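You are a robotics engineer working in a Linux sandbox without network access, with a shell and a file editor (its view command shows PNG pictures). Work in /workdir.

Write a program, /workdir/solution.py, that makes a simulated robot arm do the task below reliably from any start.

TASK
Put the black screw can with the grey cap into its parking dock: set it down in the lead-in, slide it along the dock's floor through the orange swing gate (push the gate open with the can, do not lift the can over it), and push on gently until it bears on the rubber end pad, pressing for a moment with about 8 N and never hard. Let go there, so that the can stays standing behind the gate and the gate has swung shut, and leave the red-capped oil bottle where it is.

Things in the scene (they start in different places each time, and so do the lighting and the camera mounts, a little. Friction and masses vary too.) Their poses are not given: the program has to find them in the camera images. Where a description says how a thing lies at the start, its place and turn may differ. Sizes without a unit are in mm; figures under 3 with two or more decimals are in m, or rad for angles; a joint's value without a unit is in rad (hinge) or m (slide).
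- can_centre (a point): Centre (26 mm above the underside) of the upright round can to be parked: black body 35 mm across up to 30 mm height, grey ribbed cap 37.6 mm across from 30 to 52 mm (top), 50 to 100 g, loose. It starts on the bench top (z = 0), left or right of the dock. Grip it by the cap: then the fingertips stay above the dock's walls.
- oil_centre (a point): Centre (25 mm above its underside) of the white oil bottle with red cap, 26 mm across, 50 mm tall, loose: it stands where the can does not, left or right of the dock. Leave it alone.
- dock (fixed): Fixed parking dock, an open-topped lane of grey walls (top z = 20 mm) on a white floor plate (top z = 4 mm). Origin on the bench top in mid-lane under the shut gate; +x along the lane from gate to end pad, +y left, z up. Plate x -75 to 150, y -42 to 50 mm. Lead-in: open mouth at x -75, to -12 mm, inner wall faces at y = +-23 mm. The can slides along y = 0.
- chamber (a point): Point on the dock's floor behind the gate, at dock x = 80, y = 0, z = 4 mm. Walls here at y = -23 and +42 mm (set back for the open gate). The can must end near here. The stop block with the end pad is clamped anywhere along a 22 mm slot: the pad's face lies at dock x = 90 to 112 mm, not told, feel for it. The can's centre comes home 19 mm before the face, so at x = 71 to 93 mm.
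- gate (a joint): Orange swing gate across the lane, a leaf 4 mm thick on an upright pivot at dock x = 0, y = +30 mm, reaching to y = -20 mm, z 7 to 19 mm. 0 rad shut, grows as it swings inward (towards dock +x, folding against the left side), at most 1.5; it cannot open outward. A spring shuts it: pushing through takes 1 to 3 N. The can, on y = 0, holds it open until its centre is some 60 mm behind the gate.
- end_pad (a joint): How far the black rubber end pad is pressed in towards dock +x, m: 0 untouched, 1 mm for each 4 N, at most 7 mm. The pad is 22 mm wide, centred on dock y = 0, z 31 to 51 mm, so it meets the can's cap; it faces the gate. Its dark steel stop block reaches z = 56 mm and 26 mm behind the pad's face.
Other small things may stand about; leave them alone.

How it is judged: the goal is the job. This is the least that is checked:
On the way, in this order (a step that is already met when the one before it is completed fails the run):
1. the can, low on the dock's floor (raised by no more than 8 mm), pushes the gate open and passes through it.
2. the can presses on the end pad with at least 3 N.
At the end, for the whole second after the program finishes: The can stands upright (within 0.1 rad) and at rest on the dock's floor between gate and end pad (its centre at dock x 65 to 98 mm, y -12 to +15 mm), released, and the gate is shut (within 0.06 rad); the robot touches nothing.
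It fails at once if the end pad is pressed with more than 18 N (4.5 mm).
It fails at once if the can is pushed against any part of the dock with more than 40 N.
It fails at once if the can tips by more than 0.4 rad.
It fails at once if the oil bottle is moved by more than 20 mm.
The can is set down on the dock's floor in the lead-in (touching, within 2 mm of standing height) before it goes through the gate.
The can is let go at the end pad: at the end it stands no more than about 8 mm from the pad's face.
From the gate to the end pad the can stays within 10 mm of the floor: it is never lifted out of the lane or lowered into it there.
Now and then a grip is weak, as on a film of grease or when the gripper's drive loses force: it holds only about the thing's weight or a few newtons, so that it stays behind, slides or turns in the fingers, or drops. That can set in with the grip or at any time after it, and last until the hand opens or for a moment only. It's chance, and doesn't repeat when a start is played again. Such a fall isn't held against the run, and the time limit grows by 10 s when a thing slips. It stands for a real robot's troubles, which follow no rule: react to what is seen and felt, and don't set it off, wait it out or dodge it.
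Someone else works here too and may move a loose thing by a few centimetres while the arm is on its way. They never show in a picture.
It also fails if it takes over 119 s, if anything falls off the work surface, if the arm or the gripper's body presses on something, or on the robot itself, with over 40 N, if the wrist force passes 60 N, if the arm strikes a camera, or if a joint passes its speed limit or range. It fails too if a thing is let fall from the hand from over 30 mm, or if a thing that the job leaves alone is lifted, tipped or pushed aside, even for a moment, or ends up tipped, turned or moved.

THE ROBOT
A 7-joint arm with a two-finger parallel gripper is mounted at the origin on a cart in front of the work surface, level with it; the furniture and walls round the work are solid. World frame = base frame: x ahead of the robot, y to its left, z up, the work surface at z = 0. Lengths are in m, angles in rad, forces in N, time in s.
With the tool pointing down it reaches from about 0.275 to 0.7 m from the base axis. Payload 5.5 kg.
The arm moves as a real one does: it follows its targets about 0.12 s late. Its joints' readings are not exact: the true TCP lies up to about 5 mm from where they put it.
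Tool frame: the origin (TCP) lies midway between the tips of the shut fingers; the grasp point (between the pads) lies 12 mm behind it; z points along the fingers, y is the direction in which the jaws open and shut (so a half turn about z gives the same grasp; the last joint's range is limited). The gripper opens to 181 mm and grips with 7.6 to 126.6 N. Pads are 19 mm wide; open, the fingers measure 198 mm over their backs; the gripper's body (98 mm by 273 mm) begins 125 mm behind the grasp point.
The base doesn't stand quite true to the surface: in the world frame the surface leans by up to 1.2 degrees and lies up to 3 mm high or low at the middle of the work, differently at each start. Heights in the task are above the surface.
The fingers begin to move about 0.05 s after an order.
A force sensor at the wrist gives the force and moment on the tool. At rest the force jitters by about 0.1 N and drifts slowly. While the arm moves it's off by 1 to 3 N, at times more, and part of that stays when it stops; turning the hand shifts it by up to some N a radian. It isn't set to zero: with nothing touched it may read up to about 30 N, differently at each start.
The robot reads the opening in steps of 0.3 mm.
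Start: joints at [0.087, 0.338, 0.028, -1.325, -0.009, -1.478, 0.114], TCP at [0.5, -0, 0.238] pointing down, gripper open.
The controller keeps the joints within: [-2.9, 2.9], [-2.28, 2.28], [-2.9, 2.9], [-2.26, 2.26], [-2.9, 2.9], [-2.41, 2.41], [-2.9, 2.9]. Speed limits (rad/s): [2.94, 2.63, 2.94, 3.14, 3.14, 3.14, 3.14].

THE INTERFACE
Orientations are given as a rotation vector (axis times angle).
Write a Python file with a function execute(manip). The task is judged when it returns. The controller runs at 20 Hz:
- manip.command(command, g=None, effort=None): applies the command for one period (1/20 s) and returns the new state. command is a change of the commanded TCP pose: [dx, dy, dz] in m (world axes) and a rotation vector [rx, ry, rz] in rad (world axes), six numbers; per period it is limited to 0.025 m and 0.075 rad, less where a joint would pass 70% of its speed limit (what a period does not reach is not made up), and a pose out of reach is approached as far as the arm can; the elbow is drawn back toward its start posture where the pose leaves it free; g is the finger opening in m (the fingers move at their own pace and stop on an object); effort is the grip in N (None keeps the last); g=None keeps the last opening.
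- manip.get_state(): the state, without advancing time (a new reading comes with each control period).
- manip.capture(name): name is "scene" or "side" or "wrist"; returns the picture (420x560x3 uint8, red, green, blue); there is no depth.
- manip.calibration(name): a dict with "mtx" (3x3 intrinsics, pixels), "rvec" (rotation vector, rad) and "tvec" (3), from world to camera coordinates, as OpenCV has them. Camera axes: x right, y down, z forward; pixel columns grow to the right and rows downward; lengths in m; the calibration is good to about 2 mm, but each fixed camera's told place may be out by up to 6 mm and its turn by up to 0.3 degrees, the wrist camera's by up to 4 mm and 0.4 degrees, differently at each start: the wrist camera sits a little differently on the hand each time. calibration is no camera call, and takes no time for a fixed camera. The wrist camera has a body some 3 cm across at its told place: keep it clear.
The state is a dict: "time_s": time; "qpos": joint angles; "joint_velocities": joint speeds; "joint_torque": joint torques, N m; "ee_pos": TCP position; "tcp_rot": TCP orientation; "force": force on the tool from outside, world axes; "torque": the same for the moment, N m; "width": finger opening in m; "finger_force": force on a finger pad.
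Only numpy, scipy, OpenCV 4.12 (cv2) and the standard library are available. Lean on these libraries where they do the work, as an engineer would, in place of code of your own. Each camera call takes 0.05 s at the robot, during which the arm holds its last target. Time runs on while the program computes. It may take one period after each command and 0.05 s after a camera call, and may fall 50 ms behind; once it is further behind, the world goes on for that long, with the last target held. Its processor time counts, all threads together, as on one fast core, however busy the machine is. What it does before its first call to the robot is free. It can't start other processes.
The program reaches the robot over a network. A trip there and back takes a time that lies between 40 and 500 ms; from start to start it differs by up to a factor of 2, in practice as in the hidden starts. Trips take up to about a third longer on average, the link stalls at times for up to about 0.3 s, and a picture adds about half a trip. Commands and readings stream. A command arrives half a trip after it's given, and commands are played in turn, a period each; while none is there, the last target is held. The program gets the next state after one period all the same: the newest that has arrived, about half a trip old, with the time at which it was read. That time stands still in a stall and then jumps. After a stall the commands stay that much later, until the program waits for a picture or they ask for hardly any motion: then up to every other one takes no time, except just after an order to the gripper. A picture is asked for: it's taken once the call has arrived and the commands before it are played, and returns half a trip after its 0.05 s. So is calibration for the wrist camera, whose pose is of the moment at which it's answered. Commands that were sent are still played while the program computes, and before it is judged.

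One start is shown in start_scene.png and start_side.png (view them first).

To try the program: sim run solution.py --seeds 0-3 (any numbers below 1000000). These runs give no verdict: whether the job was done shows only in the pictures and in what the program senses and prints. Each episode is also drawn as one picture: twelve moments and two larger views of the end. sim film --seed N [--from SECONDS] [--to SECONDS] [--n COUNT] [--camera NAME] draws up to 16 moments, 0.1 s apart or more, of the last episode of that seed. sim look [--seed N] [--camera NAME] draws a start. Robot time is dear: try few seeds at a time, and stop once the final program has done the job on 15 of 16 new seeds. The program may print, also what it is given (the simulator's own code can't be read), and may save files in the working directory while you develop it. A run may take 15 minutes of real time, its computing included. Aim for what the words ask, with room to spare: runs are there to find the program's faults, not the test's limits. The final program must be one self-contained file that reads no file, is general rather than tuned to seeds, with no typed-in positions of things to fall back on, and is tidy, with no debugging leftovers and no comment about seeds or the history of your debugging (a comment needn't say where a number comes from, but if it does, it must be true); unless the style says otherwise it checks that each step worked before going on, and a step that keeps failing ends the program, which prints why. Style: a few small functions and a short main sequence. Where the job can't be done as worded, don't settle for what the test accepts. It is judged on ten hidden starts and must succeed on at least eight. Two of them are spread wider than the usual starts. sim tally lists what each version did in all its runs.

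View /workdir/start_scene.png

View /workdir/start_side.png

```bash
cd /workdir; ls -la; sim --help; sim run --help; sim look --help; sim film --help; nproc
```

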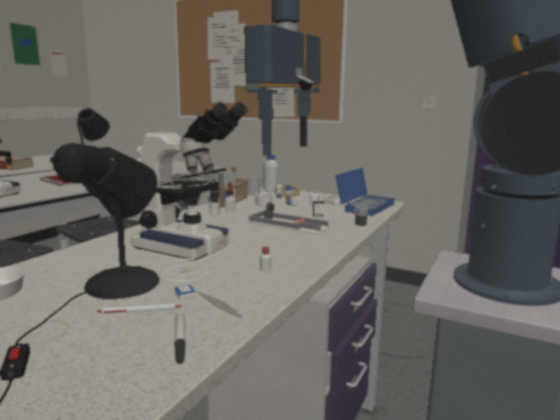

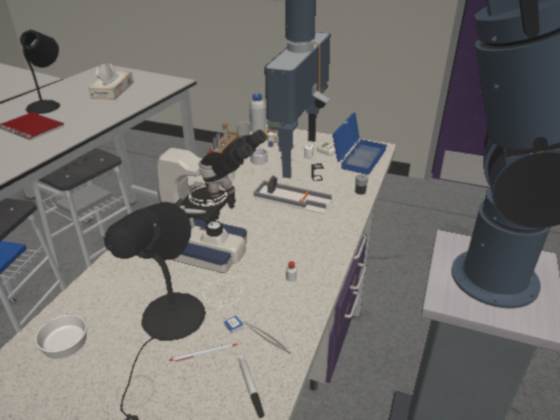

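```text
total 600
drwxr-xr-x  3 agent agent   4096 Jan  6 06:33 .
drwxr-xr-x 23 root  root    4096 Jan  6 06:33 ..
drwxr-xr-x  2 agent agent   4096 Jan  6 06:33 pics
-rw-r--r--  1 agent agent 317593 Jan  1  1970 start_scene.png
-rw-r--r--  1 agent agent 280256 Jan  1  1970 start_side.png
usage: sim [-h] {run,look,film,tally} ...

positional arguments:
  {run,look,film,tally}

options:
  -h, --help            show this help message and exit
usage: sim run [-h] [--seeds SEEDS] [--film] program

positional arguments:
  program

options:
  -h, --help     show this help message and exit
  --seeds SEEDS
  --film
usage: sim look [-h] [--seed SEED] [--camera CAMERA]

options:
  -h, --help       show this help message and exit
  --seed SEED
  --camera CAMERA
usage: sim film [-h] [--seed SEED] [--from START] [--to STOP] [--n N]
                [--camera CAMERA]

options:
  -h, --help       show this help message and exit
  --seed SEED
  --from START
  --to STOP
  --n N
  --camera CAMERA
4
```

```bash
cd /workdir; for s in 0 1 2 3 4 5; do sim look --seed $s --camera wrist;  sim look --seed $s --camera side; done; sim look --seed 0; ls pics; sim tally
```

```text
picture: /workdir/pics/look_1.png
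picture: /workdir/pics/look_2.png
picture: /workdir/pics/look_3.png
picture: /workdir/pics/look_4.png
picture: /workdir/pics/look_5.png
picture: /workdir/pics/look_6.png
picture: /workdir/pics/look_7.png
picture: /workdir/pics/look_8.png
picture: /workdir/pics/look_9.png
picture: /workdir/pics/look_10.png
picture: /workdir/pics/look_11.png
picture: /workdir/pics/look_12.png
picture: /workdir/pics/look_13.png
look_1.png
look_10.png
look_11.png
look_12.png
look_13.png
look_2.png
look_3.png
look_4.png
look_5.png
look_6.png
look_7.png
look_8.png
look_9.png
no runs yet
```

```bash
cd /workdir; python3 -c "
import cv2,numpy as np
im=[cv2.imread(f'pics/look_{i}.png') for i in range(1,13)]
print([i.shape for i in im])
cv2.imwrite('m1.png',np.vstack([np.hstack(im[0:6:2]),np.hstack(im[1:6:2])]))
cv2.imwrite('m2.png',np.vstack([np.hstack(im[6:12:2]),np.hstack(im[7:12:2])]))
"
```

View /workdir/m1.png

View /workdir/m2.png

```text
[(420, 560, 3), (420, 560, 3), (420, 560, 3), (420, 560, 3), (420, 560, 3), (420, 560, 3), (420, 560, 3), (420, 560, 3), (420, 560, 3), (420, 560, 3), (420, 560, 3), (420, 560, 3)]
```

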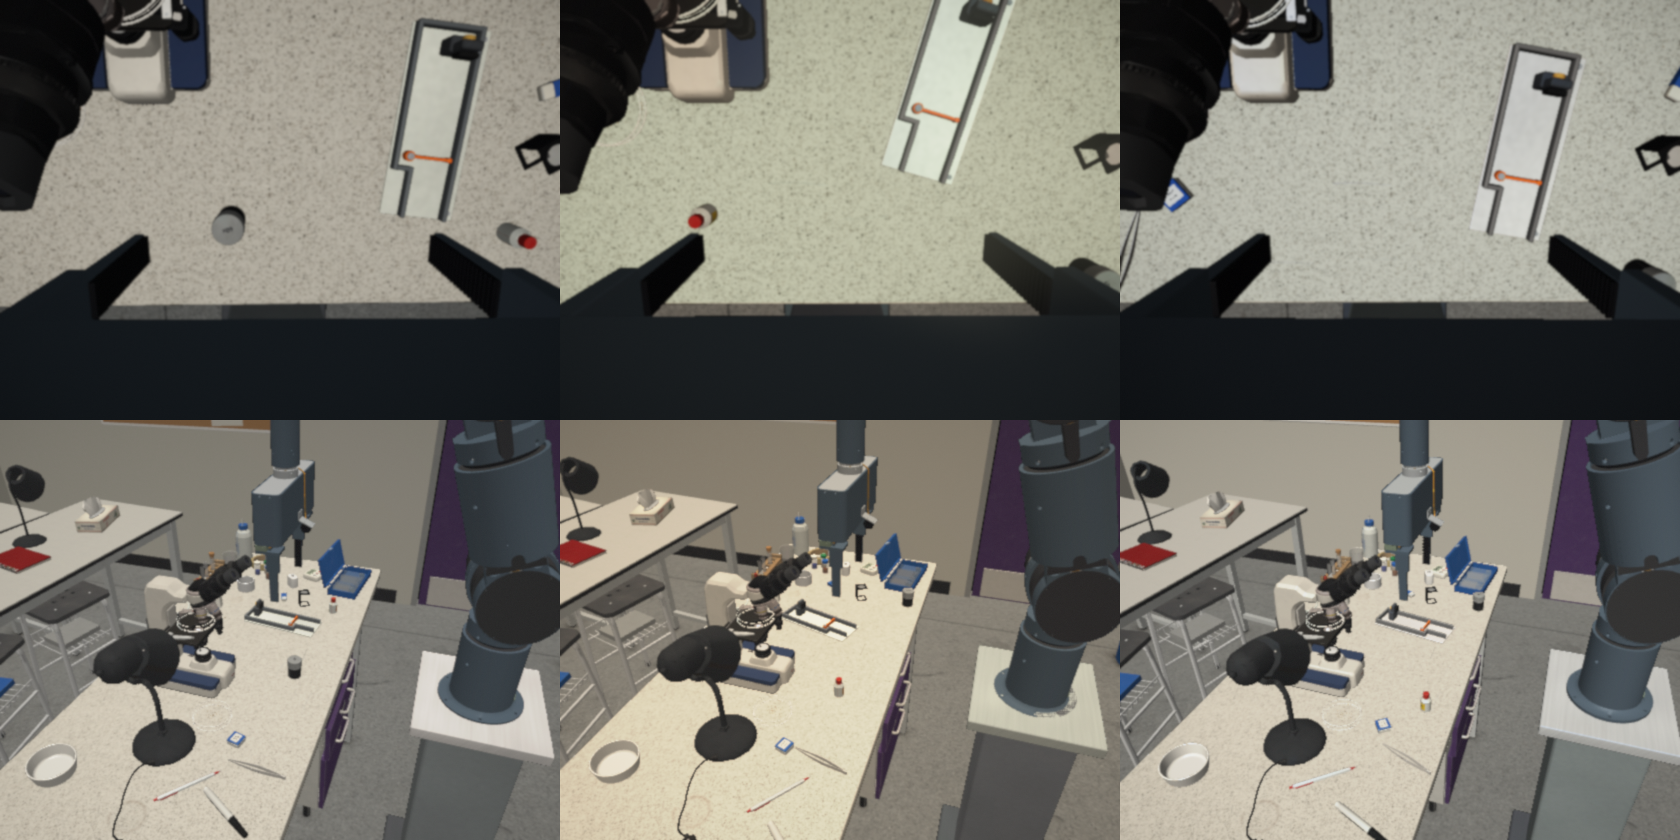

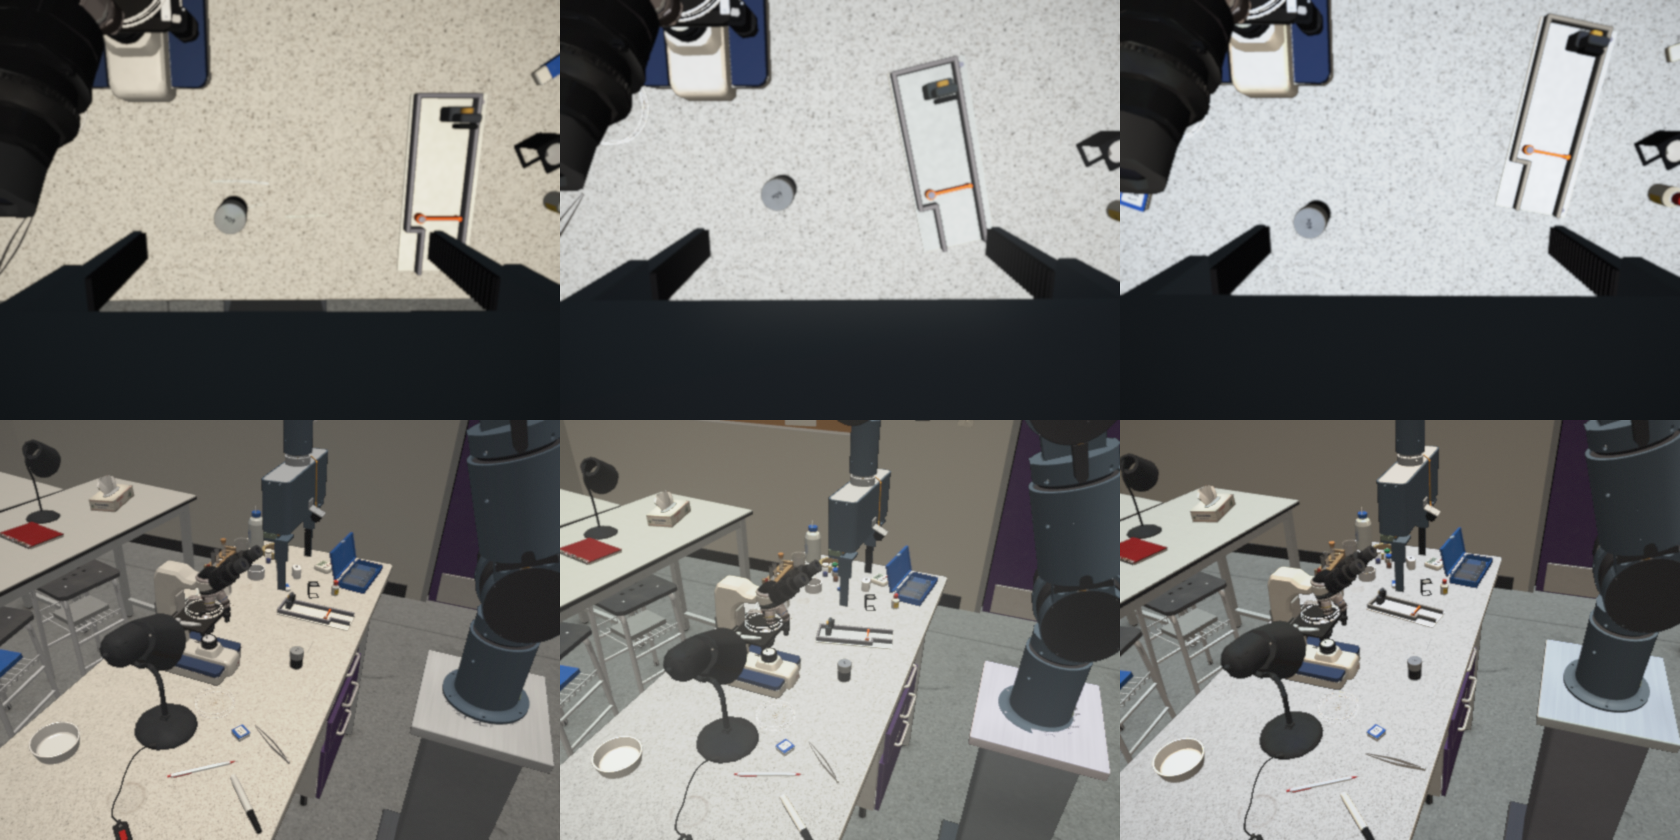

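```bash
cd /workdir; mkdir -p d; cat > explore.py <<'E'
import numpy as np, cv2, pickle, time
from scipy.spatial.transform import Rotation as R
def execute(m):
    s=m.get_state(); print(s)
    tag=str(int(time.time()*1000)%10**8)
    out=[]
    def snap(n):
        im=m.capture(n); c=m.calibration(n); out.append((n,im,c,m.get_state()))
        print(n,m.get_state()['time_s'],m.get_state()['ee_pos'])
    for n in('scene','side','wrist'): snap(n)
    cur=np.array(s['ee_pos'])
    def go(p):
        nonlocal cur
        n=int(np.linalg.norm(p-cur)/0.008)+1
        for i in range(n): m.command(list((p-cur)/n)+[0,0,0])
        cur=p
        for i in range(12): st=m.command([0]*6)
        print(p,st['ee_pos'],st['force'],st['time_s'])
    for p in ([.45,-.02,.238],[.45,-.15,.238],[.45,-.28,.238],[.45,-.17,.12],[.5,-.17,.12]):
        go(np.array(p)); snap('wrist')
    pickle.dump(out,open(f'/workdir/d/e{tag}.pkl','wb'))
    c=out[2][2]; Rc=R.from_rotvec(np.ravel(c['rvec'])); C=-Rc.inv().apply(np.ravel(c['tvec']))
    Rt=R.from_rotvec(s['tcp_rot'])
    print(c, Rt.inv().apply(C-s['ee_pos']), C,(Rc.inv()).as_matrix(), Rt.as_matrix())
    for i in (0,1):
        c=out[i][2]; Rc=R.from_rotvec(np.ravel(c['rvec'])); print(-Rc.inv().apply(np.ravel(c['tvec'])),c['mtx'])
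E
sim run explore.py --seeds 1-2; ls d
```

```text
seed 1: ran (16.32 s)
  peaks (forces smoothed over 0.04 s; joint_speed as a share of its limit): {'wrist_N': 2.17, 'joint_speed': 0.14}
  printed:
    {'time_s': 0.0, 'qpos': array([ 0.08680847,  0.33867538,  0.02808475, -1.3255617 , -0.00919428,
           -1.47848896,  0.11408718]), 'joint_velocities': array([-1.02541765e-03, -5.04896758e-05,  1.28825724e-03,  1.00147694e-03,
            7.22801367e-04,  1.19431194e-03,  5.64214986e-04]), 'joint_torque': array([-3.15553761e-01, -6.94591447e+01, -3.21226697e+00,  2.58387540e+01,
           -2.40684876e+00,  6.49939590e-02,  1.17685931e-02]), 'ee_pos': array([4.99709574e-01, 6.04070947e-05, 2.38042327e-01]), 'tcp_rot': array([-3.14153246e+00, -1.07255031e-04,  1.60088097e-03]), 'force': array([ 0.55210874, -4.0189789 , -1.75834098]), 'torque': array([-0.00830853,  0.01590086, -0.05875354]), 'finger_force': 0.0, 'width': 0.1809}
    scene 0.475 [4.99695398e-01 4.21499162e-05 2.38041013e-01]
    side 1.2583 [4.99735002e-01 6.15861235e-05 2.38067259e-01]
    wrist 2.5 [4.99690054e-01 6.68863479e-05 2.38057754e-01]
    [ 0.45  -0.02   0.238] [ 0.45112732 -0.02177371  0.24102516] [-0.74182277 -4.64266829 -0.94997977] 3.4417
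    wrist 4.5917 [ 0.45040753 -0.02001136  0.23854606]
    [ 0.45  -0.15   0.238] [ 0.44882856 -0.14609942  0.23576603] [ 0.88106961 -5.1596492  -1.46768083] 6.0417
    wrist 7.2167 [ 0.45041432 -0.1501406   0.23850468]
    [ 0.45  -0.28   0.238] [ 0.44957403 -0.2805574   0.23952014] [ 0.38133114 -5.84358747 -1.8777262 ] 8.6583
    wrist 9.925 [ 0.45026122 -0.2799215   0.23845336]
    [ 0.45 -0.17  0.12] [ 0.44889173 -0.17185367  0.12326531] [-0.2800386  -2.54733381 -2.96786341] 11.5417
    wrist 12.7 [ 0.44969041 -0.16988755  0.12012054]
    [ 0.5  -0.17  0.12] [ 0.49316448 -0.16737361  0.120143  ] [ 1.72458778 -4.24190266 -1.3847286 ] 13.6333
    wrist 14.8083 [ 0.50038474 -0.17010292  0.12042298]
    {'mtx': array([[391.480134  ,   0.        , 277.16565365],
           [  0.        , 391.480134  , 207.93345153],
           [  0.        ,   0.        ,   1.        ]]), 'rvec': array([-2.10717371,  2.10841024,  0.22726061]), 'tvec': array([0.00747939, 0.45979537, 0.59375769])} [ 0.0759514  -0.00725024 -0.24400084] [0.57590912 0.00730125 0.48196607] [[-5.54962955e-04 -9.76967762e-01 -2.13386231e-01]
     [-9.99999803e-01  6.04814618e-04 -1.68340468e-04]
     [ 2.93522322e-04  2.13386096e-01 -9.76967905e-01]] [[ 9.99999478e-01  6.82514971e-05 -1.01917378e-03]
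     [ 6.83124304e-05 -9.99999996e-01  5.97522730e-05]
     [-1.01916970e-03 -5.98218640e-05 -9.99999479e-01]]
    [0.02857727 0.9531037  0.34547373] [[444.25430361   0.         275.0762411 ]
     [  0.         444.25430361 208.315382  ]
     [  0.           0.           1.        ]]
    [0.19496043 1.02617274 0.80948563] [[482.5699562    0.         276.64622179]
     [  0.         482.5699562  210.58784366]
     [  0.           0.           1.        ]]
seed 2: ran (15.09 s)
  peaks (forces smoothed over 0.04 s; joint_speed as a share of its limit): {'wrist_N': 2.14, 'joint_speed': 0.15}; upsets: ['can was moved 19 mm at 10.3 s']
  printed:
    {'time_s': 0.0, 'qpos': array([ 0.0868532 ,  0.33869344,  0.02811832, -1.32553119, -0.00922329,
           -1.47845674,  0.11410762]), 'joint_velocities': array([ 0.0007674 ,  0.00047316,  0.00075676, -0.0009468 ,  0.00047062,
            0.00027681,  0.00015373]), 'joint_torque': array([-6.85581359e-01, -5.53367583e+01, -3.79230517e+00,  2.56583372e+01,
           -1.82603162e+00, -5.66581650e-02, -2.21682845e-03]), 'ee_pos': array([4.99742220e-01, 8.98428211e-05, 2.38044272e-01]), 'tcp_rot': array([-3.14154458e+00, -1.98931032e-04,  1.52759715e-03]), 'force': array([-0.16765569, -1.41703282, -5.87632625]), 'torque': array([ 0.10198358, -0.00465625, -0.00338005]), 'finger_force': 0.0, 'width': 0.1809}
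    scene 0.4333 [4.99720583e-01 8.17107532e-05 2.38026349e-01]
    side 1.025 [4.99695948e-01 4.24240743e-05 2.38035079e-01]
    wrist 2.0 [4.99744140e-01 5.05194672e-05 2.38062538e-01]
    [ 0.45  -0.02   0.238] [ 0.45065854 -0.0215995   0.24059524] [-0.4332213  -1.78586339 -5.29659445] 2.9417
    wrist 3.9333 [ 0.45012581 -0.02007817  0.2384066 ]
    [ 0.45  -0.15   0.238] [ 0.4495701  -0.15039981  0.23632479] [-0.34152237 -2.68860941 -6.04264521] 5.3583
    wrist 6.4083 [ 0.45041886 -0.1501528   0.23853628]
    [ 0.45  -0.28   0.238] [ 0.44936098 -0.28173884  0.23774306] [-0.24164809 -3.28367503 -6.06299087] 7.875
    wrist 8.9583 [ 0.45026283 -0.27994113  0.23851053]
    [ 0.45 -0.17  0.12] [ 0.44956596 -0.17098561  0.12285621] [-0.41805365 -0.3914376  -7.3885533 ] 10.6083
    wrist 11.6167 [ 0.45027692 -0.17005756  0.12049386]
    [ 0.5  -0.17  0.12] [ 0.49994259 -0.16721982  0.11719868] [ 1.07110488 -1.7725469  -5.99370366] 12.6333
    wrist 13.6083 [ 0.50011525 -0.17006296  0.12027196]
    {'mtx': array([[391.480134  ,   0.        , 277.16565365],
           [  0.        , 391.480134  , 207.93345153],
           [  0.        ,   0.        ,   1.        ]]), 'rvec': array([-2.10719103,  2.10839075,  0.22727407]), 'tvec': array([0.00748001, 0.45979567, 0.59375701])} [ 0.07593385 -0.00721983 -0.24399085] [0.57591241 0.00730767 0.4819615 ] [[-5.38344638e-04 -9.76966327e-01 -2.13392845e-01]
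     [-9.99999814e-01  5.86909285e-04 -1.64232638e-04]
     [ 2.85691999e-04  2.13392717e-01 -9.76966461e-01]] [[ 9.99999519e-01  1.26622142e-04 -9.72516217e-04]
     [ 1.26668530e-04 -9.99999991e-01  4.76372184e-05]
     [-9.72510176e-04 -4.77603827e-05 -9.99999526e-01]]
    [8.55420674e-04 9.29201387e-01 3.54676614e-01] [[444.25430361   0.         275.0762411 ]
     [  0.         444.25430361 208.315382  ]
     [  0.           0.           1.        ]]
    [0.18383005 1.00905032 0.81241322] [[482.5699562    0.         276.64622179]
     [  0.         482.5699562  210.58784366]
     [  0.           0.           1.        ]]
seed 1 drawn, picture: /workdir/pics/film_2_1.png
seed 2 drawn, picture: /workdir/pics/film_2_2.png
2 run
e17247833.pkl
```

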